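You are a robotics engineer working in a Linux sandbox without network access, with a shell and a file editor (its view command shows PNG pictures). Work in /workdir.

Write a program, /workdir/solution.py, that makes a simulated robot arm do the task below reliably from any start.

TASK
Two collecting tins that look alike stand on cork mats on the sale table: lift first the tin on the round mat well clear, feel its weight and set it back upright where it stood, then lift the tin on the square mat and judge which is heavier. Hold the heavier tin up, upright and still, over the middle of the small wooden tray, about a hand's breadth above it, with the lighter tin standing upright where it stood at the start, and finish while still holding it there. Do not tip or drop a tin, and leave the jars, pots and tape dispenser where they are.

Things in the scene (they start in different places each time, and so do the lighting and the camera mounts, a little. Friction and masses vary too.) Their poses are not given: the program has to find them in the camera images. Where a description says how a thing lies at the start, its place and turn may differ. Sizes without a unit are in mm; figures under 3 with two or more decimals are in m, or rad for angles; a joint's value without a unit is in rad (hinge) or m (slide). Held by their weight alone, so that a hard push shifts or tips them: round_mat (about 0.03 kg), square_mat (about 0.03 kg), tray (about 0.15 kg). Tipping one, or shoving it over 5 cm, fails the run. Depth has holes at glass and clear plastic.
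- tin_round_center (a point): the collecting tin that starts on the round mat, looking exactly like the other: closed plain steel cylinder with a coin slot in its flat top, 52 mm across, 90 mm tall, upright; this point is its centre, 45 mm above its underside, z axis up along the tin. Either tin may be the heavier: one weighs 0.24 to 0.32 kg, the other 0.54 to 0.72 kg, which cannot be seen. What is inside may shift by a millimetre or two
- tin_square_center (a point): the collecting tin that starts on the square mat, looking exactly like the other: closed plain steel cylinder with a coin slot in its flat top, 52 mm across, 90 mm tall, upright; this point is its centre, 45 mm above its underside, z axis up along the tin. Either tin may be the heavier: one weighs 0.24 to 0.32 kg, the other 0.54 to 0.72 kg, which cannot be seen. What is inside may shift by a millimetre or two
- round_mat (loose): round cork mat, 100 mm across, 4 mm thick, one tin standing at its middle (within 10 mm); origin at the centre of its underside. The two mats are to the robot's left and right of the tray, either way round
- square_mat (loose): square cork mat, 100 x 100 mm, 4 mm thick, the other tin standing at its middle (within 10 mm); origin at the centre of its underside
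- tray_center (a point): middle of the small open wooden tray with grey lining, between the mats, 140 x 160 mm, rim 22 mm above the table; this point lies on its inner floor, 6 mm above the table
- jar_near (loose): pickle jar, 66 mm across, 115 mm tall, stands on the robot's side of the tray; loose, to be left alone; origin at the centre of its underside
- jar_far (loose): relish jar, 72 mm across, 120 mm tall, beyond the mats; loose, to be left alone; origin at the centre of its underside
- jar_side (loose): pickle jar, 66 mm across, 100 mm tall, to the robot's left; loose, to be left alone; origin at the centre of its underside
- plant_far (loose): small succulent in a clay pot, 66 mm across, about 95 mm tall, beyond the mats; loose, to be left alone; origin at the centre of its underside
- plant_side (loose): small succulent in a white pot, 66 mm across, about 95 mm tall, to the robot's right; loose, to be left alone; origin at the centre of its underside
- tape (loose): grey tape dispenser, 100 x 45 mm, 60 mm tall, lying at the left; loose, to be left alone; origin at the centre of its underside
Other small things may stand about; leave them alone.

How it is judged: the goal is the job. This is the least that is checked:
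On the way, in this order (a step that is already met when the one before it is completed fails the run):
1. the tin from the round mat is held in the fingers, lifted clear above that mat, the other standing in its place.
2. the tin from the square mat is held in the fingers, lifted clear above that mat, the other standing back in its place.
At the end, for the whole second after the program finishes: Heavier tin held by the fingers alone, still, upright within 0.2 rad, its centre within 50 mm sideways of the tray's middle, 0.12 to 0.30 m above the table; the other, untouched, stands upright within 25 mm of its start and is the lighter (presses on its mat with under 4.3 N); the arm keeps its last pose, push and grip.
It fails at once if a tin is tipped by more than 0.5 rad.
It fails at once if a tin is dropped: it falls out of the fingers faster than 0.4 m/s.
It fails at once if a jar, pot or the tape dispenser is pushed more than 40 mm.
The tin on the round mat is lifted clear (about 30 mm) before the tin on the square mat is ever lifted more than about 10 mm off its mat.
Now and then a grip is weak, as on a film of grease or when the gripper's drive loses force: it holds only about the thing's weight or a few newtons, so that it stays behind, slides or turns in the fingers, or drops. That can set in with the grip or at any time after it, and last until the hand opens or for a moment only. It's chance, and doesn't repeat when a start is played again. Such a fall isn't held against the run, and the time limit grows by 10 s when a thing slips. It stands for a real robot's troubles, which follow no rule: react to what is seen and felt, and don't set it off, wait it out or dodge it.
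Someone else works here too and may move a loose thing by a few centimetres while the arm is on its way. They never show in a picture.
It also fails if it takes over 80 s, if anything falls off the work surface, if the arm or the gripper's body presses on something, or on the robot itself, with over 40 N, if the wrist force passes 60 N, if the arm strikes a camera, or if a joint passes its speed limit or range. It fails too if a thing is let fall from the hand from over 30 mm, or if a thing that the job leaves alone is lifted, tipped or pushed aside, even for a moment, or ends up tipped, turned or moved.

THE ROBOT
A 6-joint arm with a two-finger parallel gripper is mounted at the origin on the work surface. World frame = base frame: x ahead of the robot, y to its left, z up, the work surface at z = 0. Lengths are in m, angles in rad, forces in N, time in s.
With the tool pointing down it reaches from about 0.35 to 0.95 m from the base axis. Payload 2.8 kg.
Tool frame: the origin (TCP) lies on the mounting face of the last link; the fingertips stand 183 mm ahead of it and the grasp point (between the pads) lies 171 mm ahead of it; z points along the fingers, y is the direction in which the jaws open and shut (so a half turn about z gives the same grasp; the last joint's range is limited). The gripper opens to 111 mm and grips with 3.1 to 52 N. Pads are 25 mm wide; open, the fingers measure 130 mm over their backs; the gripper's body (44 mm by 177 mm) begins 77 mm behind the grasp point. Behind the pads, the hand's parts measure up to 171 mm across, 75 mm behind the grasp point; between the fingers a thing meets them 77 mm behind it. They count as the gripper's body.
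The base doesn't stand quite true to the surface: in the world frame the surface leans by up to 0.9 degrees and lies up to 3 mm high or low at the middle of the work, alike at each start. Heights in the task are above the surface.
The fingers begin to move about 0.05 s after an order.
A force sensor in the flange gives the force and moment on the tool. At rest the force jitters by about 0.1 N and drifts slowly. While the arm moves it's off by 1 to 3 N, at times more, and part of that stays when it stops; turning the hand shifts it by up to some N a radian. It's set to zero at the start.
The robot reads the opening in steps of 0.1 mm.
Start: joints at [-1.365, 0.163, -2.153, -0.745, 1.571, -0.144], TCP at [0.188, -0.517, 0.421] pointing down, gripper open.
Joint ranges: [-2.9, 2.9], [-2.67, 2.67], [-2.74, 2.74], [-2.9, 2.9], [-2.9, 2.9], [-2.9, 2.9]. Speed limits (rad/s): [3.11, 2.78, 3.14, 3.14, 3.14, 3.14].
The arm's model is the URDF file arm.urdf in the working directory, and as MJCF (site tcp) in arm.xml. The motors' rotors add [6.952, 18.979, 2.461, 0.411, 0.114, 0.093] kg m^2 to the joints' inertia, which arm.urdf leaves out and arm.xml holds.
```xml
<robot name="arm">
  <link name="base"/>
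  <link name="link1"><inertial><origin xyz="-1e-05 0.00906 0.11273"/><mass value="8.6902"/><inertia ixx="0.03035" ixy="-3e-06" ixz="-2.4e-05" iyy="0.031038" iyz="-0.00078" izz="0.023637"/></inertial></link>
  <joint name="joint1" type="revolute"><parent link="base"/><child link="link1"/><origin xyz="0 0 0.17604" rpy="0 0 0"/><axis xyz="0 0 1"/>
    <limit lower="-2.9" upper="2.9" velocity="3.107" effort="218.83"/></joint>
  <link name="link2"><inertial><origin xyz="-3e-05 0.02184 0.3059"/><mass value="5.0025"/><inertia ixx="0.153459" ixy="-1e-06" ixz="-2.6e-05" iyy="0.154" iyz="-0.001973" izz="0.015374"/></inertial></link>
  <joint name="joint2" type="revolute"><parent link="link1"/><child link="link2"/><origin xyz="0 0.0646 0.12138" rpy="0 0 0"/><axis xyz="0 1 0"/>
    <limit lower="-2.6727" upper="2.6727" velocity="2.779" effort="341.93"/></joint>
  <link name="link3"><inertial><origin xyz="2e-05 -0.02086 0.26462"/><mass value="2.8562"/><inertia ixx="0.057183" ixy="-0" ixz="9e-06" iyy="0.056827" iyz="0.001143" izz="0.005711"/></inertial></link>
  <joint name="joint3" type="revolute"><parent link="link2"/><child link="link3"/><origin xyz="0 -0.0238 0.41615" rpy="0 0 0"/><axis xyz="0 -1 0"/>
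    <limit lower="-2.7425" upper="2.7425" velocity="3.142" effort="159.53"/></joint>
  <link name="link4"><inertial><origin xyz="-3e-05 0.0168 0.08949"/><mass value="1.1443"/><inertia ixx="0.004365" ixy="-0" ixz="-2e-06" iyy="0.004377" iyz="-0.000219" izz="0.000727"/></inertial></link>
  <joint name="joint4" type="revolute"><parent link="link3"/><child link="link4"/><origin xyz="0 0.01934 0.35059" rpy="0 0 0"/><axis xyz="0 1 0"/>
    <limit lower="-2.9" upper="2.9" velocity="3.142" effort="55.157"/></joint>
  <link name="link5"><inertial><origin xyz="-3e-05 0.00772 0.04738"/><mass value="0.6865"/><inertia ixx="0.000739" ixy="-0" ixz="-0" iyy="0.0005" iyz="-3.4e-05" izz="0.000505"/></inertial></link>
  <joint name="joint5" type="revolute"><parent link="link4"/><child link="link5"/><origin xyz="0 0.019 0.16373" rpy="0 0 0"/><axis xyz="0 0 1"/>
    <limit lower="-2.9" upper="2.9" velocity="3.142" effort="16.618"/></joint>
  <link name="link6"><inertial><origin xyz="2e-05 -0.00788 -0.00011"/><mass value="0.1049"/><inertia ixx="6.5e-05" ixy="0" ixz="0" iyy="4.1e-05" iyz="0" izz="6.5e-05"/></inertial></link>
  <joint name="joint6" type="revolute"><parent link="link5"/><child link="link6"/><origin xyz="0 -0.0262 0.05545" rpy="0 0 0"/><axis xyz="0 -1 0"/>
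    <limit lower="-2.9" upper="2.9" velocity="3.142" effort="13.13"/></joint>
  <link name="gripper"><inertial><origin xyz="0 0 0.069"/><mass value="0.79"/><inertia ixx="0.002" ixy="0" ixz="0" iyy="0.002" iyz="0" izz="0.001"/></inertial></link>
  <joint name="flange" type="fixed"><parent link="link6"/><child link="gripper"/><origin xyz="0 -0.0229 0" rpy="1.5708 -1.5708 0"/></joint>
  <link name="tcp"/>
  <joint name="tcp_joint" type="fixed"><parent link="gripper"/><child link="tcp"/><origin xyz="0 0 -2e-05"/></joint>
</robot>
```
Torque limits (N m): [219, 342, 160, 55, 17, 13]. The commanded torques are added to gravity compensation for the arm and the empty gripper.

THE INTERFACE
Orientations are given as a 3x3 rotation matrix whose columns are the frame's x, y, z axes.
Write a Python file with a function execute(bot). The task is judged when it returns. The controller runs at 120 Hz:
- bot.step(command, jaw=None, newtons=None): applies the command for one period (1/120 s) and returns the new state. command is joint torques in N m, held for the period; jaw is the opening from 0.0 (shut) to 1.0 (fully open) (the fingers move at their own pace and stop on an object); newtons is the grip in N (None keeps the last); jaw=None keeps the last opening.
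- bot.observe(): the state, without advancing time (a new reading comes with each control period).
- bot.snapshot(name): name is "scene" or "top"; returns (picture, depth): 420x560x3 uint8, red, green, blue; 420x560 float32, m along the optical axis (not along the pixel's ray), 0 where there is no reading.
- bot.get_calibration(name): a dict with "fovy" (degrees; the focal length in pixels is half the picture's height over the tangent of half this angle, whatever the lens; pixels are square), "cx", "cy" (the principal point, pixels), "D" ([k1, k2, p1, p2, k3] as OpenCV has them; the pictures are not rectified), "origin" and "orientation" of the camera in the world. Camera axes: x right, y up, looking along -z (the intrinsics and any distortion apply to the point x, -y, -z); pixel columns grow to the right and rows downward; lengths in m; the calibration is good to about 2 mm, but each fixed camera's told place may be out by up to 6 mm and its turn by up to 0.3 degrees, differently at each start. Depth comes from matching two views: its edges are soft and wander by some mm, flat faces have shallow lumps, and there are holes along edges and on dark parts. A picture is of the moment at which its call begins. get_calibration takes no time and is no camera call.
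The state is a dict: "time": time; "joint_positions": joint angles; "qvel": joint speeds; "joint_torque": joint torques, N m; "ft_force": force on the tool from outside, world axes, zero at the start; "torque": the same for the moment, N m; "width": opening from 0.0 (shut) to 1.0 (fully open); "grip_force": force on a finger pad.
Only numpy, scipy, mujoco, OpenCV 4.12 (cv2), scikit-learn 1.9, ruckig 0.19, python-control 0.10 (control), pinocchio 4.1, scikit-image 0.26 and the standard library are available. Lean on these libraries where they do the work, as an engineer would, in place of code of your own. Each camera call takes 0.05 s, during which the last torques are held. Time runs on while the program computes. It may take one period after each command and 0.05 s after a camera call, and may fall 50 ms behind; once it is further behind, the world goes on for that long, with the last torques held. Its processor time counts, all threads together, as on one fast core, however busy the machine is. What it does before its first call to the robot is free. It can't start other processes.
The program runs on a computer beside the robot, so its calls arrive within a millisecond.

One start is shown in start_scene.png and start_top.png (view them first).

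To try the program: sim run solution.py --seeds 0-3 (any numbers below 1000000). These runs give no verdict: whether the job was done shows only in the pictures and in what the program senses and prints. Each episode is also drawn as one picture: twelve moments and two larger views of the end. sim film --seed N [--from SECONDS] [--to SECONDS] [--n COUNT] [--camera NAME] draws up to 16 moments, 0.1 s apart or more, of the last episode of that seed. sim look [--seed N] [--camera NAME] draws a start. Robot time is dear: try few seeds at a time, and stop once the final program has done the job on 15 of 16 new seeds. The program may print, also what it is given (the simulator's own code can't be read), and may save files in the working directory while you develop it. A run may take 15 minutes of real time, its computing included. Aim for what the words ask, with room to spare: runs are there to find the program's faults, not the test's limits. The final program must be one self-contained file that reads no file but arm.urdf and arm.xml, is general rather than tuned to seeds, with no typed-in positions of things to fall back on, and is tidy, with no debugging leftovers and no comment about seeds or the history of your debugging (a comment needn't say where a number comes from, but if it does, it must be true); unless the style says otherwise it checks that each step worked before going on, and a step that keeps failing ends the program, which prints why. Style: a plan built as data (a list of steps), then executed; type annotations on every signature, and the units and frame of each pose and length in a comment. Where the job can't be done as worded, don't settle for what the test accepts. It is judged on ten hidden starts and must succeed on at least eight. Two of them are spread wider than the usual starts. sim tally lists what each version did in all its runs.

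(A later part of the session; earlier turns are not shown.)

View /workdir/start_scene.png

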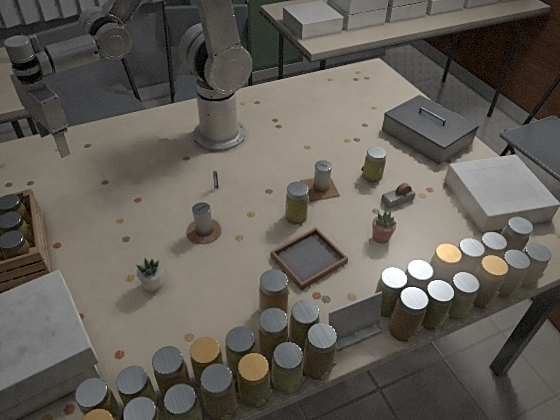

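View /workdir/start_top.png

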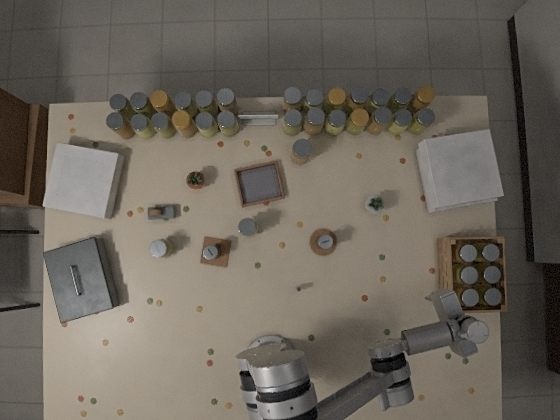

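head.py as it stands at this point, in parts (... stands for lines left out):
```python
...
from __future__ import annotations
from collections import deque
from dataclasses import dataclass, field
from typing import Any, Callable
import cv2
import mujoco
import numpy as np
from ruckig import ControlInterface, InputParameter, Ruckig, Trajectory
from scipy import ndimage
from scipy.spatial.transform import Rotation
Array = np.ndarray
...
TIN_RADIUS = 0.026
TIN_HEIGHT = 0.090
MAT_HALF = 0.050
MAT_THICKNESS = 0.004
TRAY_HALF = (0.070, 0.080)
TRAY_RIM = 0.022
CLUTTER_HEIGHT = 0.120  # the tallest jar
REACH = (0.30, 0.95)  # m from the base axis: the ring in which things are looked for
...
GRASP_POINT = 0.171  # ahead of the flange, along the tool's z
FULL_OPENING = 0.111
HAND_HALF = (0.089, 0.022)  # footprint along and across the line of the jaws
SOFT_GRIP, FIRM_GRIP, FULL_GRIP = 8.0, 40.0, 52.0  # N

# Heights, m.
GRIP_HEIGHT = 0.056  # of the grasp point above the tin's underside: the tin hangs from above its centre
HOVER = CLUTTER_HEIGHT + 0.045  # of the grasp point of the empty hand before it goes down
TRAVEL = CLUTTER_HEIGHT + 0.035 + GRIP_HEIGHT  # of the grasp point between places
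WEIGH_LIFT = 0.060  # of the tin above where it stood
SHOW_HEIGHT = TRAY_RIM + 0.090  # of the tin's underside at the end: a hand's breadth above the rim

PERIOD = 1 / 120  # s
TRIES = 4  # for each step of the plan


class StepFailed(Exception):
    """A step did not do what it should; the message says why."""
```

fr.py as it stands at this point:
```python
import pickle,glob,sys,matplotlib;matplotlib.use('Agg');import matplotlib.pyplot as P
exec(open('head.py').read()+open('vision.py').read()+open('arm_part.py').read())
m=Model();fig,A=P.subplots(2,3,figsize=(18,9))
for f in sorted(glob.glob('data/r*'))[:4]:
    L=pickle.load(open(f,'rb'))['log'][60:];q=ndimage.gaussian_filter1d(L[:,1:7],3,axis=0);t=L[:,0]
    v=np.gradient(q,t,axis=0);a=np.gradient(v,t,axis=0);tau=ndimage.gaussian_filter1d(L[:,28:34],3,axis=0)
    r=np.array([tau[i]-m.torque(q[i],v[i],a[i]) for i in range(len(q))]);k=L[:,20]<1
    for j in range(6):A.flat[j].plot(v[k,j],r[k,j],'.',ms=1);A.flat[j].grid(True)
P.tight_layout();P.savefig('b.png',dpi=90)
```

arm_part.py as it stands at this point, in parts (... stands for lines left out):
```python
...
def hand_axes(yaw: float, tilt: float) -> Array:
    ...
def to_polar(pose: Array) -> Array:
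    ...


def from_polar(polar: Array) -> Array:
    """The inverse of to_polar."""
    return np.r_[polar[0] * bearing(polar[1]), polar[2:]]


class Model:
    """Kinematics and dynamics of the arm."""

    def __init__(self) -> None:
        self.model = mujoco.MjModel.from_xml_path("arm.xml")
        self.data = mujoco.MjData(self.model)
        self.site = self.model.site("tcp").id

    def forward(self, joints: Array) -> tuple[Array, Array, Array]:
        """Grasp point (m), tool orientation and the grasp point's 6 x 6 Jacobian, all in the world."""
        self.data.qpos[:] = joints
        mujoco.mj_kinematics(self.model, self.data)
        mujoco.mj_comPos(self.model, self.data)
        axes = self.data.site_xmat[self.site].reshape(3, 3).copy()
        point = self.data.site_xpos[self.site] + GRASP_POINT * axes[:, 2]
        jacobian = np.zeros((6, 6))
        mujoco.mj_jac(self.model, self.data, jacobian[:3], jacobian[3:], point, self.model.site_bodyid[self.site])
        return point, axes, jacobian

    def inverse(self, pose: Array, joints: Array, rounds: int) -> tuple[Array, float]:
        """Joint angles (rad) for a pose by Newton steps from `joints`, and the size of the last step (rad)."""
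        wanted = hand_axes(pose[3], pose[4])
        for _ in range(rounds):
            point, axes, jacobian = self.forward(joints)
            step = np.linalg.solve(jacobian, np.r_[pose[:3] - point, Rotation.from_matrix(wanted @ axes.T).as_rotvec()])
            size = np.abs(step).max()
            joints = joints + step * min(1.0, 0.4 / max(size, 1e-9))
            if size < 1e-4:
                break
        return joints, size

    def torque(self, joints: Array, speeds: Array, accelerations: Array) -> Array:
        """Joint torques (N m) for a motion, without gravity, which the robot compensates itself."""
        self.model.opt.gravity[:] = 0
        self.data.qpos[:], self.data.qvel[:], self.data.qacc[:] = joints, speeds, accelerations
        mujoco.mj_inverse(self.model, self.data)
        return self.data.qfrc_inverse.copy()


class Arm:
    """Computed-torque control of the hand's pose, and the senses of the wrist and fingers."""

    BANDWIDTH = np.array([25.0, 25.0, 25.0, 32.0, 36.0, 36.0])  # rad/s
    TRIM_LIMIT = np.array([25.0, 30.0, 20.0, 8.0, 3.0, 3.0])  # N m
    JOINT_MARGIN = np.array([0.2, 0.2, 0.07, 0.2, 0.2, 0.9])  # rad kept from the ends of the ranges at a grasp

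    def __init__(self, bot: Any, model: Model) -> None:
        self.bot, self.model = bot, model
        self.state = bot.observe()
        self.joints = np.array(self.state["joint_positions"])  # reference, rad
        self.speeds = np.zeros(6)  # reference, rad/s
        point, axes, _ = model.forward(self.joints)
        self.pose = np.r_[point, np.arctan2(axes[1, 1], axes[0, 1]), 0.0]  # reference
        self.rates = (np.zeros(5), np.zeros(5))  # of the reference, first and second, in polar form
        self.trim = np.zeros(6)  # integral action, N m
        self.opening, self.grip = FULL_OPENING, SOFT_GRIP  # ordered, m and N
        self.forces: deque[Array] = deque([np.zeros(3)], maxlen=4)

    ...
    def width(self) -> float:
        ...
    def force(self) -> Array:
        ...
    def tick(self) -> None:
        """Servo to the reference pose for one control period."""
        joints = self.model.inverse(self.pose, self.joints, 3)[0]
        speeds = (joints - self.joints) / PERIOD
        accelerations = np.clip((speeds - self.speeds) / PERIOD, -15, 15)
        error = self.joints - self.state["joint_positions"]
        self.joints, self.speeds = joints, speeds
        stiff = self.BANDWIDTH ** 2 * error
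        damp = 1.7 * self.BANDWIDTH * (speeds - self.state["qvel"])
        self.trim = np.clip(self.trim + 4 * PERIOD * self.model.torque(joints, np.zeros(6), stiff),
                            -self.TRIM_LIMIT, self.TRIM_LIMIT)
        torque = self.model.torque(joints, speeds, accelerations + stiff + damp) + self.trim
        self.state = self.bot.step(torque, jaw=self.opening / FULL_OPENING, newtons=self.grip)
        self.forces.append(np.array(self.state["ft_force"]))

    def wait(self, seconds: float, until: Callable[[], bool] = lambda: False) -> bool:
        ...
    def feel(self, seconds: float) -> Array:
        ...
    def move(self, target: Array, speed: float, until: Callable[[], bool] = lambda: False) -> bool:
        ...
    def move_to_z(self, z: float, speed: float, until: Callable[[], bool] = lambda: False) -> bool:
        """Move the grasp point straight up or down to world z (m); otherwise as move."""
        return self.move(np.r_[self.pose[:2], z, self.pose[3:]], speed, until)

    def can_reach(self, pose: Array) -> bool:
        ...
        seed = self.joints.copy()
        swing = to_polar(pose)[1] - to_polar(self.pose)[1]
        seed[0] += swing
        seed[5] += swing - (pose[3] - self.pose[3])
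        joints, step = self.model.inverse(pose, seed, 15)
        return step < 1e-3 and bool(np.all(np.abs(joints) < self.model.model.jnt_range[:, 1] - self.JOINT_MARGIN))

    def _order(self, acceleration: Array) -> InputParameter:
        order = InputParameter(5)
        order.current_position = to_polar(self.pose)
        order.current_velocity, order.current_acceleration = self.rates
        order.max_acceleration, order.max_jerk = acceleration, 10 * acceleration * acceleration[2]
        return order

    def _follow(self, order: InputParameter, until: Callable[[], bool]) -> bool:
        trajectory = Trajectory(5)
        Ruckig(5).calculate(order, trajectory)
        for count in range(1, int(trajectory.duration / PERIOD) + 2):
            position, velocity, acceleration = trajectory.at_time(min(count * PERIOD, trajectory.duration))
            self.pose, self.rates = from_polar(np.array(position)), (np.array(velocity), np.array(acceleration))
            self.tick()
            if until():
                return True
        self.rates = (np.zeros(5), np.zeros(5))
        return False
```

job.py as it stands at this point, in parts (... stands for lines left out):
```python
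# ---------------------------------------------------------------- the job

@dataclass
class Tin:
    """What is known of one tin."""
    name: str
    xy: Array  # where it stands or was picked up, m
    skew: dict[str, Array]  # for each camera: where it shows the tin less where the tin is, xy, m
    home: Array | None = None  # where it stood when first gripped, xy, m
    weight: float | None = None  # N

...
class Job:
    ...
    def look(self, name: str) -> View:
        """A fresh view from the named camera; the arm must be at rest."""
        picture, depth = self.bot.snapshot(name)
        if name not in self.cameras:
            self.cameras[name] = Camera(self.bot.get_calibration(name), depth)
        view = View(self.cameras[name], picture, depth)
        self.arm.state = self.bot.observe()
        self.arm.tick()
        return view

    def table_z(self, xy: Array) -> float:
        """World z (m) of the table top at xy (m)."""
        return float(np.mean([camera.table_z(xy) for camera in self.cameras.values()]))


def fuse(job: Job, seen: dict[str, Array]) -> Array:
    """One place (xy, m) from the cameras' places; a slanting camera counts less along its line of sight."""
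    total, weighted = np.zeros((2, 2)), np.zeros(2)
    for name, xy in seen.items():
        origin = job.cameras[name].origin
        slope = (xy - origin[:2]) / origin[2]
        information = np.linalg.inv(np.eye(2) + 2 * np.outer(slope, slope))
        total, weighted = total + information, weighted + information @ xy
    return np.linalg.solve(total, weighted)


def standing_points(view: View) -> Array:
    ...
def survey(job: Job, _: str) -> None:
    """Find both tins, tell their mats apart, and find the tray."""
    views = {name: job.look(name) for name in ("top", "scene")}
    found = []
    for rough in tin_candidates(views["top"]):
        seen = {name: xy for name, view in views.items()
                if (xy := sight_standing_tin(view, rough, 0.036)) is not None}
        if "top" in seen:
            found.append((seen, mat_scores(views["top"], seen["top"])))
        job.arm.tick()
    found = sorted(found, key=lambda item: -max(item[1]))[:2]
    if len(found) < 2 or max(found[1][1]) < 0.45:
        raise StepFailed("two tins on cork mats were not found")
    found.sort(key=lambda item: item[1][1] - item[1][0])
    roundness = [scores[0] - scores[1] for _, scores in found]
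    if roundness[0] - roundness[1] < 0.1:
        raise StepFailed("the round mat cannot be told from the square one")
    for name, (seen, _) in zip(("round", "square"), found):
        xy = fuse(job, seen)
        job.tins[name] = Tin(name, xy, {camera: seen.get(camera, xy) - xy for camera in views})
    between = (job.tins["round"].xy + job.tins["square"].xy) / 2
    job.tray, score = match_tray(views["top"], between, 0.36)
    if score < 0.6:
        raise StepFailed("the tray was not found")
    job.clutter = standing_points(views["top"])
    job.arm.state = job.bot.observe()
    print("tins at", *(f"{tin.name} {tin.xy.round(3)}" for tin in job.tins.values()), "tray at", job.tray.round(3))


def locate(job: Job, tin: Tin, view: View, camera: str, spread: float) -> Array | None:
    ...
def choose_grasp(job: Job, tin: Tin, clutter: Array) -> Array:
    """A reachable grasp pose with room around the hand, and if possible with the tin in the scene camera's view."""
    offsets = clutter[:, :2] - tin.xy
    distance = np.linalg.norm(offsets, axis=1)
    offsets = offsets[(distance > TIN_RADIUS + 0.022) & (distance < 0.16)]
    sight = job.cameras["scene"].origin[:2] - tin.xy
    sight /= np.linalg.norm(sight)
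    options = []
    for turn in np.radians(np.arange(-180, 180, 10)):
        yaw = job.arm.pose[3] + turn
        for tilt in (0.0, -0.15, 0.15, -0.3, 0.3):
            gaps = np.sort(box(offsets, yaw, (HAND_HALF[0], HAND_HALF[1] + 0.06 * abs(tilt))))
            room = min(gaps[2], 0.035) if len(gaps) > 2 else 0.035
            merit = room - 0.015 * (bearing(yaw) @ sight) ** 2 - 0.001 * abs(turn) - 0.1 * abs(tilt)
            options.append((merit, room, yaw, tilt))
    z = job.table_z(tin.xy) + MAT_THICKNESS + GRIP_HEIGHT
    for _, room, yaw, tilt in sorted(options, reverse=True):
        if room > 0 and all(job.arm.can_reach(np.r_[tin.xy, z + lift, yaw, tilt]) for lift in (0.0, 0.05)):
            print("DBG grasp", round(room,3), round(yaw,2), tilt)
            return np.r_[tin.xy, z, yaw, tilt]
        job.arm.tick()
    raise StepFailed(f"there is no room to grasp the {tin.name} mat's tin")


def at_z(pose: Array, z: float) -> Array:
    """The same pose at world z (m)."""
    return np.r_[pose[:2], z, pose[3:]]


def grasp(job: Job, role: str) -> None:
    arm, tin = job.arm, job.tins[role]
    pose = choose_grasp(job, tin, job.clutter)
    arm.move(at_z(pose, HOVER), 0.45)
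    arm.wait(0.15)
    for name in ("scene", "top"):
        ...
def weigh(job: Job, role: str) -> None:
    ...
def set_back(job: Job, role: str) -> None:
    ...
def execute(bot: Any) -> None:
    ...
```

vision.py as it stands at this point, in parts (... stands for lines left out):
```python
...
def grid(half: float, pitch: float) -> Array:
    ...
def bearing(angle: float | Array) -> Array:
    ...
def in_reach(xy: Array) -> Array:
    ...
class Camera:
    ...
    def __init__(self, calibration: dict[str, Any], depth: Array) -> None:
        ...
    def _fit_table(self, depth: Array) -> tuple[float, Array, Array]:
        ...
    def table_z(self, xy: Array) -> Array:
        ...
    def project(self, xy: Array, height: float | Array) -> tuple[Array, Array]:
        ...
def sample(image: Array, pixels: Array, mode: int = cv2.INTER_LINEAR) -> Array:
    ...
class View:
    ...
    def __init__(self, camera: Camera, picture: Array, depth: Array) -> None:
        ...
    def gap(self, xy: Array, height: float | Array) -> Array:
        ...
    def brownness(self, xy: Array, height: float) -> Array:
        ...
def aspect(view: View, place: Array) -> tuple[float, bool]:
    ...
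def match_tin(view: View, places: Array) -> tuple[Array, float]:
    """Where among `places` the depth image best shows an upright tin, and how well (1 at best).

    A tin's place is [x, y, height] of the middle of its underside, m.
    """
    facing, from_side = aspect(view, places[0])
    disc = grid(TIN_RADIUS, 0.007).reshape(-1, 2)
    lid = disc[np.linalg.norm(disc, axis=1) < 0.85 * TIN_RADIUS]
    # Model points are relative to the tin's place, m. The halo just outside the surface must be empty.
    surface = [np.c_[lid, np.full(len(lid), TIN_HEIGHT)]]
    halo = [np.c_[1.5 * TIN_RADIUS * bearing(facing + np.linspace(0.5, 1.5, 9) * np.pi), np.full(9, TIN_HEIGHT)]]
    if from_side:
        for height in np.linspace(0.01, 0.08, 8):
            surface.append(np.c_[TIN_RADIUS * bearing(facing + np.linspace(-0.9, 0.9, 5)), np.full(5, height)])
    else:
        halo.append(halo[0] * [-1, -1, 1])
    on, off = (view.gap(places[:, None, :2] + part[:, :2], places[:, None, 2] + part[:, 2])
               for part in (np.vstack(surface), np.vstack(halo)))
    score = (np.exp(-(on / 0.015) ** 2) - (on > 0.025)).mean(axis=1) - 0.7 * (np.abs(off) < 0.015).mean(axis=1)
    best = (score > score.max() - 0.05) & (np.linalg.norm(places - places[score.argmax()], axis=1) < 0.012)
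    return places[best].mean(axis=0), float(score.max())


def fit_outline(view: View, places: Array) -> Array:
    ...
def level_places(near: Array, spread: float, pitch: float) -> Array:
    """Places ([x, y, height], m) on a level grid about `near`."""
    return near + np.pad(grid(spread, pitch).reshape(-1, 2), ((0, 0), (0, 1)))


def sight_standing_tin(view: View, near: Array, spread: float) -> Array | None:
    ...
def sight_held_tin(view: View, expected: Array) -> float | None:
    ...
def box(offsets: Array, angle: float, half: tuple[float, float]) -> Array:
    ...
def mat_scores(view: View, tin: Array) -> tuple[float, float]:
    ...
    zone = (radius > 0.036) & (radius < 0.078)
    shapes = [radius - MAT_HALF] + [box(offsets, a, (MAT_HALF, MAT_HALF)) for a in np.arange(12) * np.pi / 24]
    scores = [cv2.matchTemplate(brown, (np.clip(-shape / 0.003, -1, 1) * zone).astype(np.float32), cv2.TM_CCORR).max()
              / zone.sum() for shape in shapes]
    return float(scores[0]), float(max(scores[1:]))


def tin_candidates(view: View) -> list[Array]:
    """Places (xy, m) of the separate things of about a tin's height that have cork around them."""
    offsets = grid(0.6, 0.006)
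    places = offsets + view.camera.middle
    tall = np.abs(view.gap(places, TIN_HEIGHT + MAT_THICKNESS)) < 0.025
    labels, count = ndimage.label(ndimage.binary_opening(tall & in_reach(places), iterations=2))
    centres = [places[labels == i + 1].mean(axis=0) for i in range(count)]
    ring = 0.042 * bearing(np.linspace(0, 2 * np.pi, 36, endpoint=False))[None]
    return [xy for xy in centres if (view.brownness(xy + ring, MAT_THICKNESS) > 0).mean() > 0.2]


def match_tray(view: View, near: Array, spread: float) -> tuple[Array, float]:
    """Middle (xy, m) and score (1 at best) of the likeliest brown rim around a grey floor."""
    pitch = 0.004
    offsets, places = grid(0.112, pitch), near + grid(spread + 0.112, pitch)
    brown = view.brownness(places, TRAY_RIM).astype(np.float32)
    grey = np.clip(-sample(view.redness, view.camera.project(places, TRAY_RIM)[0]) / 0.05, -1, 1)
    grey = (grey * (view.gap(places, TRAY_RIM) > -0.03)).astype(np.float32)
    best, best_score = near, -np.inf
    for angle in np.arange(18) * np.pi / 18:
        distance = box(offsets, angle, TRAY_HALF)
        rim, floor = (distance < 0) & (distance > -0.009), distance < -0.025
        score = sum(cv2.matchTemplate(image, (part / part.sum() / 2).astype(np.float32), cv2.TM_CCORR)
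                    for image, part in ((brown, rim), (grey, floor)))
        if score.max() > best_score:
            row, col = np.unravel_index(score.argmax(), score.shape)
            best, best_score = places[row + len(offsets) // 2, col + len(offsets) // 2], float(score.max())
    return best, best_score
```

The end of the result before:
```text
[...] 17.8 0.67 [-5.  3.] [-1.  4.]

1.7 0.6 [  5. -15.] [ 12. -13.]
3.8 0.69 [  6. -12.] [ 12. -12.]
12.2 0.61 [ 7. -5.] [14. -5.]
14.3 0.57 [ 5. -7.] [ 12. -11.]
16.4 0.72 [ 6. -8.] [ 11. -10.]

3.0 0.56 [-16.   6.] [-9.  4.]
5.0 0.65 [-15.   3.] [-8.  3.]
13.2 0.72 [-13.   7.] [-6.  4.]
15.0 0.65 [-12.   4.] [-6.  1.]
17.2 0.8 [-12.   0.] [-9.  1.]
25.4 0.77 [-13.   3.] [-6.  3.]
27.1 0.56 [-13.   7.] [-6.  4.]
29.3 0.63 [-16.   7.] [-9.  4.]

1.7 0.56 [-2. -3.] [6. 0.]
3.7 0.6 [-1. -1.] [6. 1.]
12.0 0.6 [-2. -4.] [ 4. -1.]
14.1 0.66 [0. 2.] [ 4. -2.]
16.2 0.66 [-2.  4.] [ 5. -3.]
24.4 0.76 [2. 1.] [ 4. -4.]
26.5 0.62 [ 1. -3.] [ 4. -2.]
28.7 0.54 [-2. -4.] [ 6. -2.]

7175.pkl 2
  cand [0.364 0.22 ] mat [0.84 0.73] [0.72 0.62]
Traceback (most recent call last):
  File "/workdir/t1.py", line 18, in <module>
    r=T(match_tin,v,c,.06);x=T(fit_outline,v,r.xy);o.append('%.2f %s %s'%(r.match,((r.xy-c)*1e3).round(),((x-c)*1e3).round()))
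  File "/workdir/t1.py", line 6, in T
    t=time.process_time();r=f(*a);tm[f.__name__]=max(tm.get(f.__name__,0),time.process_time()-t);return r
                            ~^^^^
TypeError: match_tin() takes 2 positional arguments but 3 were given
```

```bash
cd /workdir; python - <<'E'
s=open('head.py').read()
s=s.replace("HOVER = CLUTTER_HEIGHT + 0.045  # of the grasp point of the empty hand before it goes down\nTRAVEL = CLUTTER_HEIGHT + 0.035 + GRIP_HEIGHT  # of the grasp point between places",
"HOVER = CLUTTER_HEIGHT + 0.055  # of the grasp point when the empty hand travels\nCARRY = CLUTTER_HEIGHT + 0.035 + GRIP_HEIGHT  # of the grasp point when a tin is carried")
s=s.replace("WEIGH_LIFT = 0.060  # of the tin above where it stood","TEST_LIFT, WEIGH_LIFT = 0.025, 0.060  # of the tin above where it stood")
s=s.replace("PERIOD = 1","""# Readings that pass for the light and the heavy tin, N: their weights, give or take the sensor's error.
WEIGHT_BANDS = ((1.4, 4.0), (4.4, 8.2))

PERIOD = 1""")
open('head.py','w').write(s)

s=open('arm_part.py').read()
s=s.replace("[25.0, 25.0, 25.0, 32.0, 36.0, 36.0])  # rad/s","""[30.0, 30.0, 32.0, 40.0, 40.0, 40.0])  # rad/s
    DRY_FRICTION = np.array([14.0, 21.0, 10.0, 4.0, 0.7, 0.7])  # N m
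    VISCOUS_FRICTION = np.array([14.0, 23.0, 8.0, 2.0, 0.3, 0.3])  # N m s/rad""")
s=s.replace("[25.0, 30.0, 20.0, 8.0, 3.0, 3.0]","[15.0, 20.0, 12.0, 5.0, 2.0, 2.0]")
s=s.replace('''        self.joints = np.array(self.state["joint_positions"])  # reference, rad
        self.speeds = np.zeros(6)  # reference, rad/s
        point, axes, _ = model.forward(self.joints)
        self.pose = np.r_[point, np.arctan2(axes[1, 1], axes[0, 1]), 0.0]  # reference
''','''        point, axes, _ = model.forward(self.state["joint_positions"])
        self.pose = np.r_[point, np.arctan2(axes[1, 1], axes[0, 1]), 0.0]  # reference
        self.joints = model.inverse(self.pose, self.state["joint_positions"], 10)[0]  # reference, rad
        self.speeds = np.zeros(6)  # reference, rad/s
''')
s=s.replace('''        self.trim = np.clip(self.trim + 4 * PERIOD * self.model.torque(joints, np.zeros(6), stiff),
                            -self.TRIM_LIMIT, self.TRIM_LIMIT)
        torque = self.model.torque(joints, speeds, accelerations + stiff + damp) + self.trim
''','''        # A joint that rests almost on its mark is left there, or the integrator would hunt against stiction.
        active = (np.abs(speeds) > 1e-3) | (np.abs(error) > 6e-4)
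        self.trim = np.clip(self.trim + 4 * PERIOD * active * self.model.torque(joints, np.zeros(6), stiff),
                            -self.TRIM_LIMIT, self.TRIM_LIMIT)
        friction = self.DRY_FRICTION * np.tanh(speeds / 0.004) + self.VISCOUS_FRICTION * speeds
        torque = self.model.torque(joints, speeds, accelerations + stiff + damp) + friction + self.trim
''')
s=s.replace('''        self.model.opt.gravity[:] = 0
''','').replace('''        self.data = mujoco.MjData''','''        self.model.opt.gravity[:] = 0
        self.data = mujoco.MjData''')
s=s.replace('''    def _order(self, acceleration: Array) -> InputParameter:
''','''    def _order(self, acceleration: Array) -> InputParameter:
        """A trajectory request that starts from the present reference, in polar form."""
''').replace('''until: Callable[[], bool]) -> bool:
        trajectory''','''until: Callable[[], bool]) -> bool:
        """Play a trajectory; True if `until` broke it off."""
        trajectory''').replace("10 * acceleration * acceleration[2]","10 * acceleration[2] * acceleration")
s=s.replace('''class Model:''','''def at_z(pose: Array, z: float) -> Array:
    """The same pose at world z (m)."""
    return np.r_[pose[:2], z, pose[3:]]


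class Model:''').replace("self.move(np.r_[self.pose[:2], z, self.pose[3:]], speed, until)","self.move(at_z(self.pose, z), speed, until)")
open('arm_part.py','w').write(s)

s=open('vision.py').read()
s=s.replace('''    return places[best].mean(axis=0), float(score.max())''','''    unhidden = (on[score.argmax()] > -0.025).mean()
    return places[best].mean(axis=0), float(score.max() / max(unhidden, 0.6))''')
s=s.replace('''    """Places ([x, y, height], m) on a level grid about `near`."""
    return near + np.pad(grid(spread, pitch).reshape(-1, 2), ((0, 0), (0, 1)))''','''    """Places ([x, y, height], m) on a level grid, up to `spread` (m) from `near`."""
    offsets = grid(spread, pitch).reshape(-1, 2)
    return near + np.pad(offsets[np.linalg.norm(offsets, axis=1) <= spread], ((0, 0), (0, 1)))''')
a=s.index('def tin_candidates');b=s.index('def match_tray')
s=s[:a]+'''def tin_high_things(view: View) -> list[Array]:
    """Places (xy, m) of the separate things of about a tin's height, in a view from above."""
    places = grid(0.6, 0.006) + view.camera.middle
    tall = np.abs(view.gap(places, TIN_HEIGHT + MAT_THICKNESS)) < 0.025
    labels, count = ndimage.label(ndimage.binary_opening(tall & in_reach(places), iterations=2))
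    return [places[labels == i + 1].mean(axis=0) for i in range(count)]


def has_cork_around(view: View, xy: Array) -> bool:
    """Whether some cork shows at the foot of the thing at xy (m)."""
    ring = 0.042 * bearing(np.linspace(0, 2 * np.pi, 36, endpoint=False))[None]
    return bool((view.brownness(xy + ring, MAT_THICKNESS) > 0).mean() > 0.2)


def standing_points(view: View) -> Array:
    """Points (xy, m) on things that stand on the table, without the strays along depth edges."""
    jump = cv2.morphologyEx(view.depth, cv2.MORPH_GRADIENT, np.ones((3, 3), np.uint8))[tuple(view.camera.pixels)]
    height = view.cloud[:, 2]
    return view.cloud[(jump < 0.035) & (height > 0.04) & (height < CLUTTER_HEIGHT + 0.012), :2]


'''+s[b:]
open('vision.py','w').write(s)
E
cat > job.py <<'E'
# ---------------------------------------------------------------- what the steps share

@dataclass
class Tin:
    """What is known of one tin."""
    name: str
    xy: Array  # where it stands or was picked up, m
    skew: dict[str, Array]  # for each camera: where it shows the tin less where the tin is, xy, m
    home: Array | None = None  # where it stood when first gripped, xy, m
    weight: float = 0.0  # N


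@dataclass
class Hold:
    """A tin in the fingers."""
    tin: Tin
    tare: Array  # force (N) and moment (N m) on the open hand just before the grip, world axes
    offset: Array  # of the tin's axis from the grasp point, xy, m
    weighed: bool = False


@dataclass
class Job:
    """The robot, and what has been found out so far."""
    bot: Any
    arm: Arm
    aside: Array  # a hand pose from which the arm hides nothing
    cameras: dict[str, Camera] = field(default_factory=dict)
    tins: dict[str, Tin] = field(default_factory=dict)  # by role: "round", "square", later "heavier", "lighter"
    tray: Array | None = None  # its middle, xy, m
    clutter: Array | None = None  # points on the things to be left alone, xy, m
    hold: Hold | None = None

    def look(self, name: str) -> View:
        """A fresh view from the named camera; the arm must be at rest."""
        picture, depth = self.bot.snapshot(name)
        if name not in self.cameras:
            self.cameras[name] = Camera(self.bot.get_calibration(name), depth)
        view = View(self.cameras[name], picture, depth)
        self.arm.state = self.bot.observe()
        self.arm.tick()
        return view

    def table_z(self, xy: Array) -> float:
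        """World z (m) of the table top at xy (m)."""
        return float(np.mean([camera.table_z(xy) for camera in self.cameras.values()]))

    def grip_z(self, xy: Array) -> float:
        """World z (m) of the grasp point on a tin that stands at xy (m)."""
        return self.table_z(xy) + MAT_THICKNESS + GRIP_HEIGHT

    def skew(self, camera: str) -> Array:
        """The camera's mean error over the work area, xy, m."""
        return (self.tins["round"].skew[camera] + self.tins["square"].skew[camera]) / 2

    def holds(self, role: str) -> bool:
        """Whether the tin with that role is in the fingers."""
        return self.hold is not None and self.hold.tin is self.tins[role]


def distance(a: Array, b: Array) -> Array:
    """Level distance (m) between places, or between many places and one."""
    return np.linalg.norm(a[..., :2] - b[..., :2], axis=-1)


def fuse(job: Job, seen: dict[str, Array]) -> Array:
    """One place (xy, m) from the cameras' places; a slanting camera counts less along its line of sight."""
    total, weighted = np.zeros((2, 2)), np.zeros(2)
    for name, xy in seen.items():
        origin = job.cameras[name].origin
        slope = (xy - origin[:2]) / origin[2]
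        information = np.linalg.inv(np.eye(2) + 2 * np.outer(slope, slope))
        total, weighted = total + information, weighted + information @ xy
    return np.linalg.solve(total, weighted)


def correct_by_touch(job: Job, tin: Tin, shift: Array) -> None:
    """The tin was felt `shift` (xy, m) from where the cameras put it; a tin not yet touched shares that error."""
    for each in (job.tins["round"], job.tins["square"]):
        if each is tin or each.home is None:
            each.xy = each.xy + shift
            each.skew = {camera: skew - shift for camera, skew in each.skew.items()}
    if tin.home is not None:
        tin.home = tin.home + shift


def glance(view: View, tin: Tin) -> Array | None:
    """Where (xy, m) the tin stands now, if this scene view shows it near its last place."""
    seen = sight_standing_tin(view, tin.xy + tin.skew["scene"], 0.06)
    return None if seen is None else seen - tin.skew["scene"]


def search(job: Job, tin: Tin) -> Array:
    """Take the arm out of the way and find where (xy, m) the tin stands in the view from above."""
    job.arm.move(job.aside, 0.5)
    job.arm.wait(0.15)
    view = job.look("top")
    other = job.tins["square" if tin.name == "round" else "round"]
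    for rough in sorted(tin_high_things(view), key=lambda xy: distance(xy, tin.xy)):
        if distance(rough, other.xy) > 0.07 and (distance(job.clutter, rough) < TIN_RADIUS).sum() < 4:
            if (seen := sight_standing_tin(view, rough, 0.02)) is not None:
                return seen - tin.skew["top"]
    raise StepFailed(f"the {tin.name} mat's tin is not to be seen standing anywhere")


def follow_tray(job: Job, view: View) -> None:
    """Update the tray's place from a scene view, if that shows enough of it."""
    xy, score = match_tray(view, job.tray + job.skew("scene"), 0.08)
    if score > 0.55:
        job.tray = xy - job.skew("scene")


def choose_grasp(job: Job, tin: Tin, clutter: Array) -> Array:
    """A reachable grasp pose with room for the hand and, if possible, the tin in the scene camera's view."""
    span = distance(clutter, tin.xy)
    offsets = clutter[(span > TIN_RADIUS + 0.024) & (span < 0.16)] - tin.xy
    sight = job.cameras["scene"].origin[:2] - tin.xy
    sight /= np.linalg.norm(sight)
    options = []
    for turn in np.radians(np.arange(-180, 180, 10)):
        yaw = job.arm.pose[3] + turn
        for tilt in (0.0, -0.15, 0.15, -0.3, 0.3):
            gaps = np.sort(box(offsets, yaw, (HAND_HALF[0], HAND_HALF[1] + 0.04 * abs(tilt))))
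            room = min(gaps[2], 0.03) if len(gaps) > 2 else 0.03  # m; the two nearest points may be strays
            merit = room - 0.02 * (bearing(yaw) @ sight) ** 2 - 0.001 * abs(turn) - 0.1 * abs(tilt)
            options.append((merit, room, yaw, tilt))
    z = job.grip_z(tin.xy)
    for _, room, yaw, tilt in sorted(options, reverse=True):
        if room > 0 and all(job.arm.can_reach(np.r_[tin.xy, z + lift, yaw, tilt]) for lift in (0.0, 0.05)):
            return np.r_[tin.xy, z, yaw, tilt]
    raise StepFailed(f"there is no room to grasp the {tin.name} mat's tin")


def centre_by_touch(job: Job, tin: Tin) -> None:
    """Close slowly; if one finger meets the tin early, shift the hand so that the tin is not pushed over."""
    arm = job.arm
    jaws = bearing(arm.pose[3])
    arm.opening = 0.09
    arm.wait(0.25)
    rest = arm.feel(0.2)[:2]
    while arm.opening > 2 * TIN_RADIUS:
        arm.opening -= 0.035 * PERIOD
        arm.tick()
        push = (arm.force[:2] - rest) @ jaws
        if abs(push) > 0.5:
            shift = np.sign(push) * max(arm.width / 2 - TIN_RADIUS - 0.0005, 0) * jaws
            print("DBG touch", (shift @ jaws * 1e3).round(1))
            arm.opening = arm.width + 0.004
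            correct_by_touch(job, tin, shift)
            arm.move(np.r_[arm.pose[:2] + shift, arm.pose[2:]], 0.05)
            return


def tin_in_fingers(arm: Arm) -> bool:
    """Whether the jaws stand at a tin's width."""
    return abs(arm.width - 2 * TIN_RADIUS) < 0.005


def grip_failing(arm: Arm) -> bool:
    """Whether the fingers have lost the tin or most of their force."""
    return not tin_in_fingers(arm) or arm.state["grip_force"] < 0.5 * FIRM_GRIP


def move_holding(job: Job, target: Array, speed: float) -> None:
    """Move the held tin to a hand pose at `speed` (m/s) and let it settle, minding the grip all the way."""
    arm = job.arm
    if arm.move(target, speed, lambda: grip_failing(arm)) or arm.wait(0.15, lambda: grip_failing(arm)):
        raise StepFailed("the grip gave way" if tin_in_fingers(arm) else "the tin slipped out of the fingers")


def check_seat(job: Job, view: View) -> float | None:
    """Check in a scene view that the tin has not slid or swung; returns how far (m) it hangs low, if seen."""
    arm, hold = job.arm, job.hold
    xy = arm.pose[:2] + hold.offset
    place = np.r_[xy + hold.tin.skew["scene"], arm.pose[2] - job.table_z(xy) - GRIP_HEIGHT]
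    sag = sight_held_tin(view, place)
    print("DBG seat", sag)
    if grip_failing(arm):
        raise StepFailed("the grip gave way")
    if sag is not None and sag > 0.010:
        raise StepFailed(f"the tin slid {1000 * sag:.0f} mm down in the fingers")
    return sag


def put_down(job: Job) -> None:
    """Lower the tin until it stands, let go and rise; if it has already left the fingers, just open and rise."""
    arm, hold = job.arm, job.hold
    z = job.grip_z(arm.pose[:2])

    def landed(push: float) -> bool:
        return arm.force[2] - hold.tare[2] > push or not tin_in_fingers(arm)

    if tin_in_fingers(arm):
        for level, speed, push in ((z + 0.05, 0.2, 5.0), (z + 0.007, 0.06, 3.0), (z - 0.008, 0.015, 1.0)):
            if arm.pose[2] > level and arm.move_to_z(level, speed, lambda: landed(push)):
                break
    print("DBG down", round(arm.pose[2] - z, 4), arm.force.round(1))
    hold.tin.xy = arm.pose[:2] + hold.offset
    job.hold = None
    withdraw(job)


def withdraw(job: Job) -> None:
    """Open the hand and take it straight up, clear of everything."""
    arm = job.arm
    arm.opening, arm.grip = FULL_OPENING, SOFT_GRIP
    arm.wait(1.5, lambda: arm.width > 0.9 * FULL_OPENING)
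    arm.move_to_z(max(arm.pose[2], HOVER), 0.2)
    arm.wait(0.1)


def recover(job: Job) -> None:
    """After a failed step: stand a tin still held on the nearest safe place, and free the hand."""
    arm, hold = job.arm, job.hold
    if hold is None:
        withdraw(job)
        return
    if tin_in_fingers(arm):
        arm.grip = FULL_GRIP
        place = min((hold.tin.xy, hold.tin.home, job.tray), key=lambda xy: distance(xy, arm.pose))
        arm.move(np.r_[place - hold.offset, arm.pose[2:]], 0.25, lambda: not tin_in_fingers(arm))
    put_down(job)


# ---------------------------------------------------------------- the steps

def survey(job: Job, _role: str) -> None:
    """Find both tins, tell their mats apart, and find the tray and the things to keep clear of."""
    views = {name: job.look(name) for name in ("top", "scene")}
    found = []
    for rough in tin_high_things(views["top"]):
        if has_cork_around(views["top"], rough):
            seen = {name: xy for name, view in views.items()
                    if (xy := sight_standing_tin(view, rough, 0.04)) is not None}
            if "top" in seen:
                found.append((seen, mat_scores(views["top"], seen["top"])))
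    found = sorted(found, key=lambda item: -max(item[1]))[:2]
    if len(found) < 2 or max(found[1][1]) < 0.45:
        raise StepFailed("two tins on cork mats were not found")
    roundness = [scores[0] - scores[1] for _, scores in found]
    if abs(roundness[0] - roundness[1]) < 0.1:
        raise StepFailed("the round mat cannot be told from the square one")
    job.clutter = standing_points(views["top"])
    for name, index in zip(("square", "round"), np.argsort(roundness)):
        seen = found[index][0]
        xy = fuse(job, seen)
        job.tins[name] = Tin(name, xy, {camera: seen.get(camera, xy) - xy for camera in views})
        job.clutter = job.clutter[distance(job.clutter, seen["top"]) > MAT_HALF]
    tray, score = match_tray(views["top"], (job.tins["round"].xy + job.tins["square"].xy) / 2, 0.36)
    if score < 0.6:
        raise StepFailed("the tray was not found")
    job.tray = tray - job.skew("top")
    print(f"round mat's tin at {job.tins['round'].xy.round(3)}, square mat's at {job.tins['square'].xy.round(3)},",
          f"tray at {job.tray.round(3)}")


def grasp(job: Job, role: str) -> None:
    """Go over the tin, look again in case things were moved, go down around it and grip it."""
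    arm, tin = job.arm, job.tins[role]
    arm.move(at_z(choose_grasp(job, tin, job.clutter), HOVER), 0.45)
    arm.wait(0.15)
    view = job.look("scene")
    seen = glance(view, tin)
    print("DBG hover", None if seen is None else ((seen - tin.xy) * 1e3).round())
    if seen is None:
        seen = search(job, tin)
    if distance(seen, tin.xy) > 0.006:
        tin.xy = seen
    fresh = standing_points(view) - tin.skew["scene"]
    pose = choose_grasp(job, tin, np.vstack([job.clutter, fresh]))
    print("DBG pose", pose.round(3))
    arm.move(at_z(pose, HOVER), 0.45)
    rest = arm.feel(0.15)[:3]
    if arm.move(pose, 0.07, lambda: np.linalg.norm(arm.force - rest) > 6):
        raise StepFailed("the fingers met something on the way down")
    arm.wait(0.1)
    seen = glance(job.look("scene"), tin)
    print("DBG low", None if seen is None else ((seen - tin.xy) * 1e3).round())
    if seen is not None and distance(seen, tin.xy) > 0.012:
        raise StepFailed("the tin is not midway between the fingers")
    tare = arm.feel(0.25)
    centre_by_touch(job, tin)
    arm.opening = 0.0
    arm.wait(0.35)
    arm.grip = FIRM_GRIP
    arm.wait(0.25)
    if not tin_in_fingers(arm):
        raise StepFailed(f"the jaws stopped at {1000 * arm.width:.0f} mm, not at a tin's width")
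    if grip_failing(arm):
        raise StepFailed(f"the grip reached only {arm.state['grip_force']:.0f} N")
    job.hold = Hold(tin, tare, np.zeros(2))
    if tin.home is None:
        tin.home = tin.xy


def weigh(job: Job, _role: str) -> None:
    """Lift the held tin a little, see that it came along, lift it well clear and feel its weight at rest."""
    arm, hold = job.arm, job.hold
    gripped = arm.pose
    move_holding(job, at_z(gripped, gripped[2] + TEST_LIFT), 0.06)
    check_seat(job, job.look("scene"))
    move_holding(job, at_z(gripped, gripped[2] + WEIGH_LIFT), 0.06)
    load = arm.feel(0.4) - hold.tare
    check_seat(job, job.look("scene"))
    weight = -load[2]
    if not any(low < weight < high for low, high in WEIGHT_BANDS):
        raise StepFailed(f"{weight:.1f} N is the weight of neither tin")
    # The weight's moment tells how far the tin sits from the middle of the pads.
    across = bearing(gripped[3] + np.pi / 2)
    flange = gripped[:2] - GRASP_POINT * hand_axes(gripped[3], gripped[4])[:2, 2]
    off_centre = (flange + np.array([load[4], -load[3]]) / weight - gripped[:2]) @ across
    print("DBG load", load.round(3).tolist(), "off", round(off_centre * 1e3, 1))
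    hold.offset = np.clip(off_centre, -0.012, 0.012) * across
    correct_by_touch(job, hold.tin, hold.offset)
    if abs(off_centre) > 0.009:
        raise StepFailed(f"the tin sits {1000 * abs(off_centre):.0f} mm off the middle of the pads")
    hold.tin.weight, hold.weighed = weight, True
    print(f"the {hold.tin.name} mat's tin weighs {weight:.1f} N")


def set_back(job: Job, _role: str) -> None:
    """Stand the held tin where it first stood, and see that it does stand there."""
    arm, hold = job.arm, job.hold
    tin = hold.tin
    over_home = np.r_[tin.home - hold.offset, arm.pose[2:]]
    if distance(over_home, arm.pose) > 0.015:
        move_holding(job, at_z(arm.pose, CARRY), 0.15)
    move_holding(job, at_z(over_home, arm.pose[2]), 0.2)
    put_down(job)
    seen = glance(job.look("scene"), tin)
    if seen is None:
        seen = search(job, tin)
    print("DBG after", ((seen - tin.home) * 1e3).round())
    if distance(seen, tin.home) > 0.014:
        tin.xy = seen
        raise StepFailed(f"the tin stands {1000 * distance(seen, tin.home):.0f} mm from its place")


def compare(job: Job, _role: str) -> None:
    """Judge which tin is the heavier."""
    lighter, heavier = sorted((job.tins["round"], job.tins["square"]), key=lambda tin: tin.weight)
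    if not lighter.weight < WEIGHT_BANDS[0][1] < heavier.weight or heavier.weight - lighter.weight < 1.2:
        raise StepFailed(f"{lighter.weight:.1f} N and {heavier.weight:.1f} N are not one light and one heavy tin")
    job.tins.update(lighter=lighter, heavier=heavier)
    print(f"the {heavier.name} mat's tin is the heavier")


def carry_to_tray(job: Job, _role: str) -> None:
    """Take the held tin up over the jars and across to the tray."""
    arm = job.arm
    move_holding(job, at_z(arm.pose, CARRY), 0.12)
    view = job.look("scene")
    check_seat(job, view)
    follow_tray(job, view)
    move_holding(job, np.r_[job.tray - job.hold.offset, arm.pose[2:]], 0.25)


def show(job: Job, _role: str) -> None:
    """Hold the tin a hand's breadth over the tray's middle, and see that it hangs there still."""
    arm, hold = job.arm, job.hold
    view = job.look("scene")
    check_seat(job, view)
    follow_tray(job, view)
    for _ in range(TRIES):
        z = job.table_z(job.tray) + SHOW_HEIGHT + GRIP_HEIGHT
        move_holding(job, np.r_[job.tray - hold.offset, z, arm.pose[3:]], 0.08)
        before = check_seat(job, job.look("scene"))
        weight = (hold.tare - arm.feel(0.5))[2]
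        view = job.look("scene")
        after = check_seat(job, view)
        if weight < 0.6 * hold.tin.weight:
            raise StepFailed(f"the hand carries only {weight:.1f} N")
        if before is not None and after is not None and after - before > 0.004:
            raise StepFailed("the tin is creeping down in the fingers")
        follow_tray(job, view)
        if distance(job.tray, arm.pose[:2] + hold.offset) < 0.012:
            if arm.wait(0.05, lambda: grip_failing(arm)):
                raise StepFailed("the grip gave way")
            return
    raise StepFailed("the tray does not stay in one place")


# ---------------------------------------------------------------- the plan

@dataclass(frozen=True)
class Step:
    """One step of the plan."""
    name: str
    action: Callable[[Job, str], None]
    role: str = ""  # of the tin it concerns
    on_failure: str = ""  # name of the step to go back to, once the hand is free; by default the same step
    needed: Callable[[Job], bool] = lambda job: True


PLAN = [
    Step("survey", survey),
    Step("grasp round", grasp, "round"),
    Step("weigh round", weigh, "round", "grasp round"),
    Step("set back round", set_back, "round", "grasp round"),
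    Step("grasp square", grasp, "square"),
    Step("weigh square", weigh, "square", "grasp square"),
    Step("compare", compare, on_failure="grasp round"),
    Step("set back lighter", set_back, "lighter", "grasp square", needed=lambda job: job.holds("lighter")),
    Step("grasp heavier", grasp, "heavier", needed=lambda job: not job.holds("heavier")),
    Step("lift heavier", weigh, "heavier", "grasp heavier", needed=lambda job: not job.hold.weighed),
    Step("carry to tray", carry_to_tray, "heavier", "grasp heavier"),
    Step("show", show, "heavier", "grasp heavier"),
]


def run(plan: list[Step], job: Job) -> None:
    """Carry out the plan; after a failure free the hand and go back, and give up on a step that keeps failing."""
    names = [step.name for step in plan]
    failures = dict.fromkeys(names, 0)
    index = 0
    while index < len(plan):
        step = plan[index]
        try:
            if step.needed(job):
                step.action(job, step.role)
            index += 1
        except StepFailed as failure:
            print(f"{job.arm.state['time']:.1f} s, step '{step.name}' failed: {failure}")
            recover(job)
            failures[step.name] += 1
            if failures[step.name] == TRIES:
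                print(f"giving up: step '{step.name}' failed {TRIES} times, last because {failure}")
                return
            index = names.index(step.on_failure or step.name)
    print(f"done at {job.arm.state['time']:.1f} s: holding the {job.hold.tin.name} mat's tin over the tray")


def execute(bot: Any) -> None:
    """Entry point."""
    cv2.setNumThreads(1)
    arm = Arm(bot, Model())
    run(PLAN, Job(bot, arm, aside=arm.pose.copy()))
E
cat head.py vision.py arm_part.py job.py wrap.py > dev.py; mkdir -p old; mv data/r* old; sim run dev.py --seeds 4-9
```

```text
seed 4: ran (42.76 s, 0.07 s of it while the program computed)
  peaks (forces smoothed over 0.04 s; joint_speed as a share of its limit): {'wrist_N': 13.06, 'joint_speed': 0.36}
  printed:
    round mat's tin at [0.465 0.18 ], square mat's at [ 0.404 -0.355], tray at [0.701 0.02 ]
    DBG hover [0. 0.]
    DBG pose [ 0.465  0.18   0.06  -2.094  0.   ]
    DBG low [0. 0.]
    DBG touch -2.3
    DBG seat -0.0010000000000000009
    DBG seat -0.0010000000000000009
    DBG load [-0.056, 0.106, -3.619, 0.01, -0.001, -0.002] off 1.2
    the round mat's tin weighs 3.6 N
    DBG down 0.0003 [-1.2 -2.   8.1]
    DBG after [-2.  1.]
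    DBG hover [ 0. -0.]
    DBG pose [ 0.406 -0.354  0.057 -1.57   0.   ]
    DBG low [ 1. -0.]
    DBG touch 4.4
    DBG seat 0.0010000000000000009
    DBG seat 0.0
    DBG load [0.046, -0.24, -5.93, -0.003, -0.001, 0.001] off -0.2
    the square mat's tin weighs 5.9 N
    the square mat's tin is the heavier
    DBG seat 0.0
    DBG seat -0.0020000000000000018
    DBG seat -0.005000000000000018
    DBG seat -0.0010000000000000009
    27.2 s, step 'show' failed: the tin is creeping down in the fingers
    DBG down 0.0003 [ 1.3 -0.7  7.2]
    DBG hover [-1.  3.]
    DBG pose [ 0.709  0.02   0.062 -2.094  0.   ]
    DBG low [-1.  2.]
    DBG seat -3.469446951953614e-18
    DBG seat 0.0
    DBG load [0.032, 0.13, -6.458, 0.012, -0.01, -0.002] off -0.4
    the square mat's tin weighs 6.5 N
    DBG seat -0.0030000000000000027
    DBG seat -0.0030000000000000027
    DBG seat -0.0010000000000000009
    DBG seat -0.0010000000000000009
    done at 41.5 s: holding the square mat's tin over the tray
    LOG data/r9045340128.pkl
seed 5: ran (39.39 s, 0.11 s of it while the program computed)
  peaks (forces smoothed over 0.04 s; joint_speed as a share of its limit): {'wrist_N': 9.98, 'joint_speed': 0.33}
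  printed:
    round mat's tin at [ 0.483 -0.36 ], square mat's at [0.429 0.163], tray at [0.681 0.002]
    DBG hover [0. 0.]
    DBG pose [ 0.483 -0.36   0.058 -1.57   0.   ]
    DBG low [0. 1.]
    DBG seat 0.0010000000000000009
    DBG seat 0.0
    DBG load [0.054, 0.229, -7.434, -0.001, -0.007, -0.007] off -0.9
    the round mat's tin weighs 7.4 N
    DBG down -0.0001 [-5.2  2.   9.9]
    DBG after [0. 0.]
    DBG hover [-1.  0.]
    DBG pose [ 0.428  0.163  0.059 -2.094  0.   ]
    DBG low [0. 0.]
    DBG touch -4.0
    DBG seat -0.0010000000000000009
    DBG seat -0.0010000000000000009
    DBG load [0.104, 0.392, -3.106, 0.008, -0.01, -0.002] off -1.4
    the square mat's tin weighs 3.1 N
    the round mat's tin is the heavier
    DBG down -0.0004 [-5.9 -2.6 10.4]
    DBG after [-1. -1.]
    DBG hover [-0. -1.]
    DBG pose [ 0.482 -0.36   0.058 -1.57   0.   ]
    DBG low [ 0. -1.]
    DBG seat 0.0010000000000000009
    DBG seat 0.00033333333333333826
    DBG load [0.005, -0.197, -7.294, -0.029, 0.006, 0.011] off 0.9
    the round mat's tin weighs 7.3 N
    DBG seat 0.0010000000000000009
    DBG seat 0.0010000000000000009
    DBG seat 0.0020000000000000018
    DBG seat 0.0016666666666666635
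    done at 38.1 s: holding the round mat's tin over the tray
    LOG data/r9040231432.pkl
seed 6: ran (28.02 s, 0.09 s of it while the program computed)
  peaks (forces smoothed over 0.04 s; joint_speed as a share of its limit): {'wrist_N': 11.78, 'joint_speed': 0.38}
  printed:
    round mat's tin at [0.477 0.239], square mat's at [ 0.479 -0.258], tray at [0.664 0.067]
    DBG hover [-1.  0.]
    DBG pose [ 0.477  0.239  0.06  -2.268  0.   ]
    DBG low [ 1. -1.]
    DBG seat 0.0010000000000000009
    DBG seat 0.0010000000000000009
    DBG load [0.335, 0.241, -3.54, 0.015, -0.031, -0.006] off -4.0
    the round mat's tin weighs 3.5 N
    DBG down 0.0 [-7.1 -1.8 12.5]
    DBG after [-1. -1.]
    DBG hover [-1.  1.]
    DBG pose [ 0.476 -0.256  0.058 -1.745  0.   ]
    DBG low [-1. -0.]
    DBG touch 1.2
    DBG seat -0.0010000000000000009
    DBG seat -0.0010000000000000009
    DBG load [0.147, -0.108, -7.055, 0.016, -0.012, 0.003] off -1.3
    the square mat's tin weighs 7.1 N
    the square mat's tin is the heavier
    DBG seat -0.0030000000000000027
    DBG seat 0.0
    DBG seat -0.0030000000000000027
    DBG seat -0.0030000000000000027
    done at 26.7 s: holding the square mat's tin over the tray
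    LOG data/r9027881336.pkl
seed 7: ran (38.1 s, 0.08 s of it while the program computed)
  peaks (forces smoothed over 0.04 s; joint_speed as a share of its limit): {'wrist_N': 7.79, 'joint_speed': 0.26}
  printed:
    round mat's tin at [ 0.588 -0.206], square mat's at [0.551 0.335], tray at [ 0.473 -0.077]
    DBG hover [0. 0.]
    DBG pose [ 0.588 -0.206  0.06  -1.919  0.   ]
    DBG low [ 2. -1.]
    DBG seat 0.0040000000000000036
    DBG seat 0.0010000000000000009
    DBG load [0.047, -0.101, -7.131, 0.002, 0.018, -0.002] off 2.5
    the round mat's tin weighs 7.1 N
    DBG down 0.0011 [-4.5  2.4  8.5]
    DBG after [0. 1.]
    DBG hover [-0.  1.]
    DBG pose [ 0.554  0.334  0.062 -2.094  0.   ]
    DBG low [0. 0.]
    DBG seat 0.0
    DBG seat 0.0010000000000000009
    DBG load [0.248, -0.034, -2.874, -0.004, -0.01, -0.003] off -3.6
    the square mat's tin weighs 2.9 N
    the round mat's tin is the heavier
    DBG down -0.0002 [-4.  -0.6  9.8]
    DBG after [ 0. -0.]
    DBG hover [1. 1.]
    DBG pose [ 0.59  -0.207  0.06  -1.919  0.   ]
    DBG low [2. 0.]
    DBG seat 0.004
    DBG seat 0.0040000000000000036
    DBG load [-0.201, 0.113, -7.102, 0.002, 0.008, 0.001] off 1.1
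    the round mat's tin weighs 7.1 N
    DBG seat 0.004333333333333328
    DBG seat 0.0040000000000000036
    DBG seat 0.0030000000000000027
    DBG seat 0.0030000000000000027
    done at 36.8 s: holding the round mat's tin over the tray
    LOG data/r9041765439.pkl
seed 8: ran (40.44 s, 0.07 s of it while the program computed)
  peaks (forces smoothed over 0.04 s; joint_speed as a share of its limit): {'wrist_N': 13.2, 'joint_speed': 0.33}; upsets: ['tray was moved 16 mm at 14.2 s']
  printed:
    round mat's tin at [0.505 0.24 ], square mat's at [ 0.509 -0.35 ], tray at [ 0.523 -0.114]
    DBG hover [0. 0.]
    DBG pose [ 0.505  0.24   0.06  -2.268  0.   ]
    DBG low [1. 0.]
    DBG touch -1.5
    DBG seat 0.0
    DBG seat 0.0010000000000000009
    DBG load [0.195, 0.003, -7.078, -0.028, -0.035, -0.003] off -6.3
    the round mat's tin weighs 7.1 N
    DBG down 0.0003 [-2.4 -2.8 10. ]
    DBG after [-0. -1.]
    DBG hover [-0. -0.]
    DBG pose [ 0.505 -0.345  0.059 -1.745  0.   ]
    DBG low [-2. -1.]
    DBG touch 1.3
    DBG seat 0.0
    DBG seat 0.0
    DBG load [-0.021, -0.07, -3.472, -0.006, -0.01, 0.003] off -3.1
    the square mat's tin weighs 3.5 N
    the round mat's tin is the heavier
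    DBG down 0.0006 [2.3 2.  8.3]
    DBG after [-1. -0.]
    DBG hover [ 0. -1.]
    DBG pose [ 0.501  0.245  0.06  -2.094  0.   ]
    DBG low [ 0. -1.]
    DBG seat -0.0009999999999999974
    DBG seat 0.0010000000000000009
    DBG load [0.152, -0.144, -6.587, 0.002, -0.006, 0.0] off -0.7
    the round mat's tin weighs 6.6 N
    DBG seat 0.0030000000000000027
    DBG seat -0.0003333333333333244
    DBG seat -1.3877787807814457e-17
    DBG seat 0.0
    done at 39.1 s: holding the round mat's tin over the tray
    LOG data/r9068949022.pkl
seed 9: ran (26.62 s, 0.07 s of it while the program computed)
  peaks (forces smoothed over 0.04 s; joint_speed as a share of its limit): {'wrist_N': 8.75, 'joint_speed': 0.35}; upsets: ['tray was moved 22 mm at 12.7 s']
  printed:
    round mat's tin at [ 0.496 -0.147], square mat's at [0.435 0.307], tray at [0.616 0.019]
    DBG hover [0. 0.]
    DBG pose [ 0.496 -0.147  0.059 -1.919  0.   ]
    DBG low [ 0. -1.]
    DBG touch 4.0
    DBG seat 0.0020000000000000018
    DBG seat 0.0020000000000000087
    DBG load [-0.448, -0.416, -3.376, -0.002, -0.014, 0.011] off -4.0
    the round mat's tin weighs 3.4 N
    DBG down 0.0018 [-3.7  3.3 10.5]
    DBG after [-0.  0.]
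    DBG hover [-0.  1.]
    DBG pose [ 0.429  0.305  0.061 -2.268  0.   ]
    DBG low [-1.  1.]
    DBG seat 0.0
    DBG seat 0.0
    DBG load [-0.139, -0.061, -6.389, -0.019, -0.019, 0.002] off -4.2
    the square mat's tin weighs 6.4 N
    the square mat's tin is the heavier
    DBG seat 0.0
    DBG seat -0.0020000000000000018
    DBG seat -0.0050000000000000044
    DBG seat -0.0040000000000000036
    done at 25.3 s: holding the square mat's tin over the tray
    LOG data/r9068117952.pkl
seed 4 drawn, picture: /workdir/pics/film_18_4.png
seed 5 drawn, picture: /workdir/pics/film_18_5.png
seed 6 drawn, picture: /workdir/pics/film_18_6.png
seed 7 drawn, picture: /workdir/pics/film_18_7.png
seed 8 drawn, picture: /workdir/pics/film_18_8.png
seed 9 drawn, picture: /workdir/pics/film_18_9.png
6 run
```

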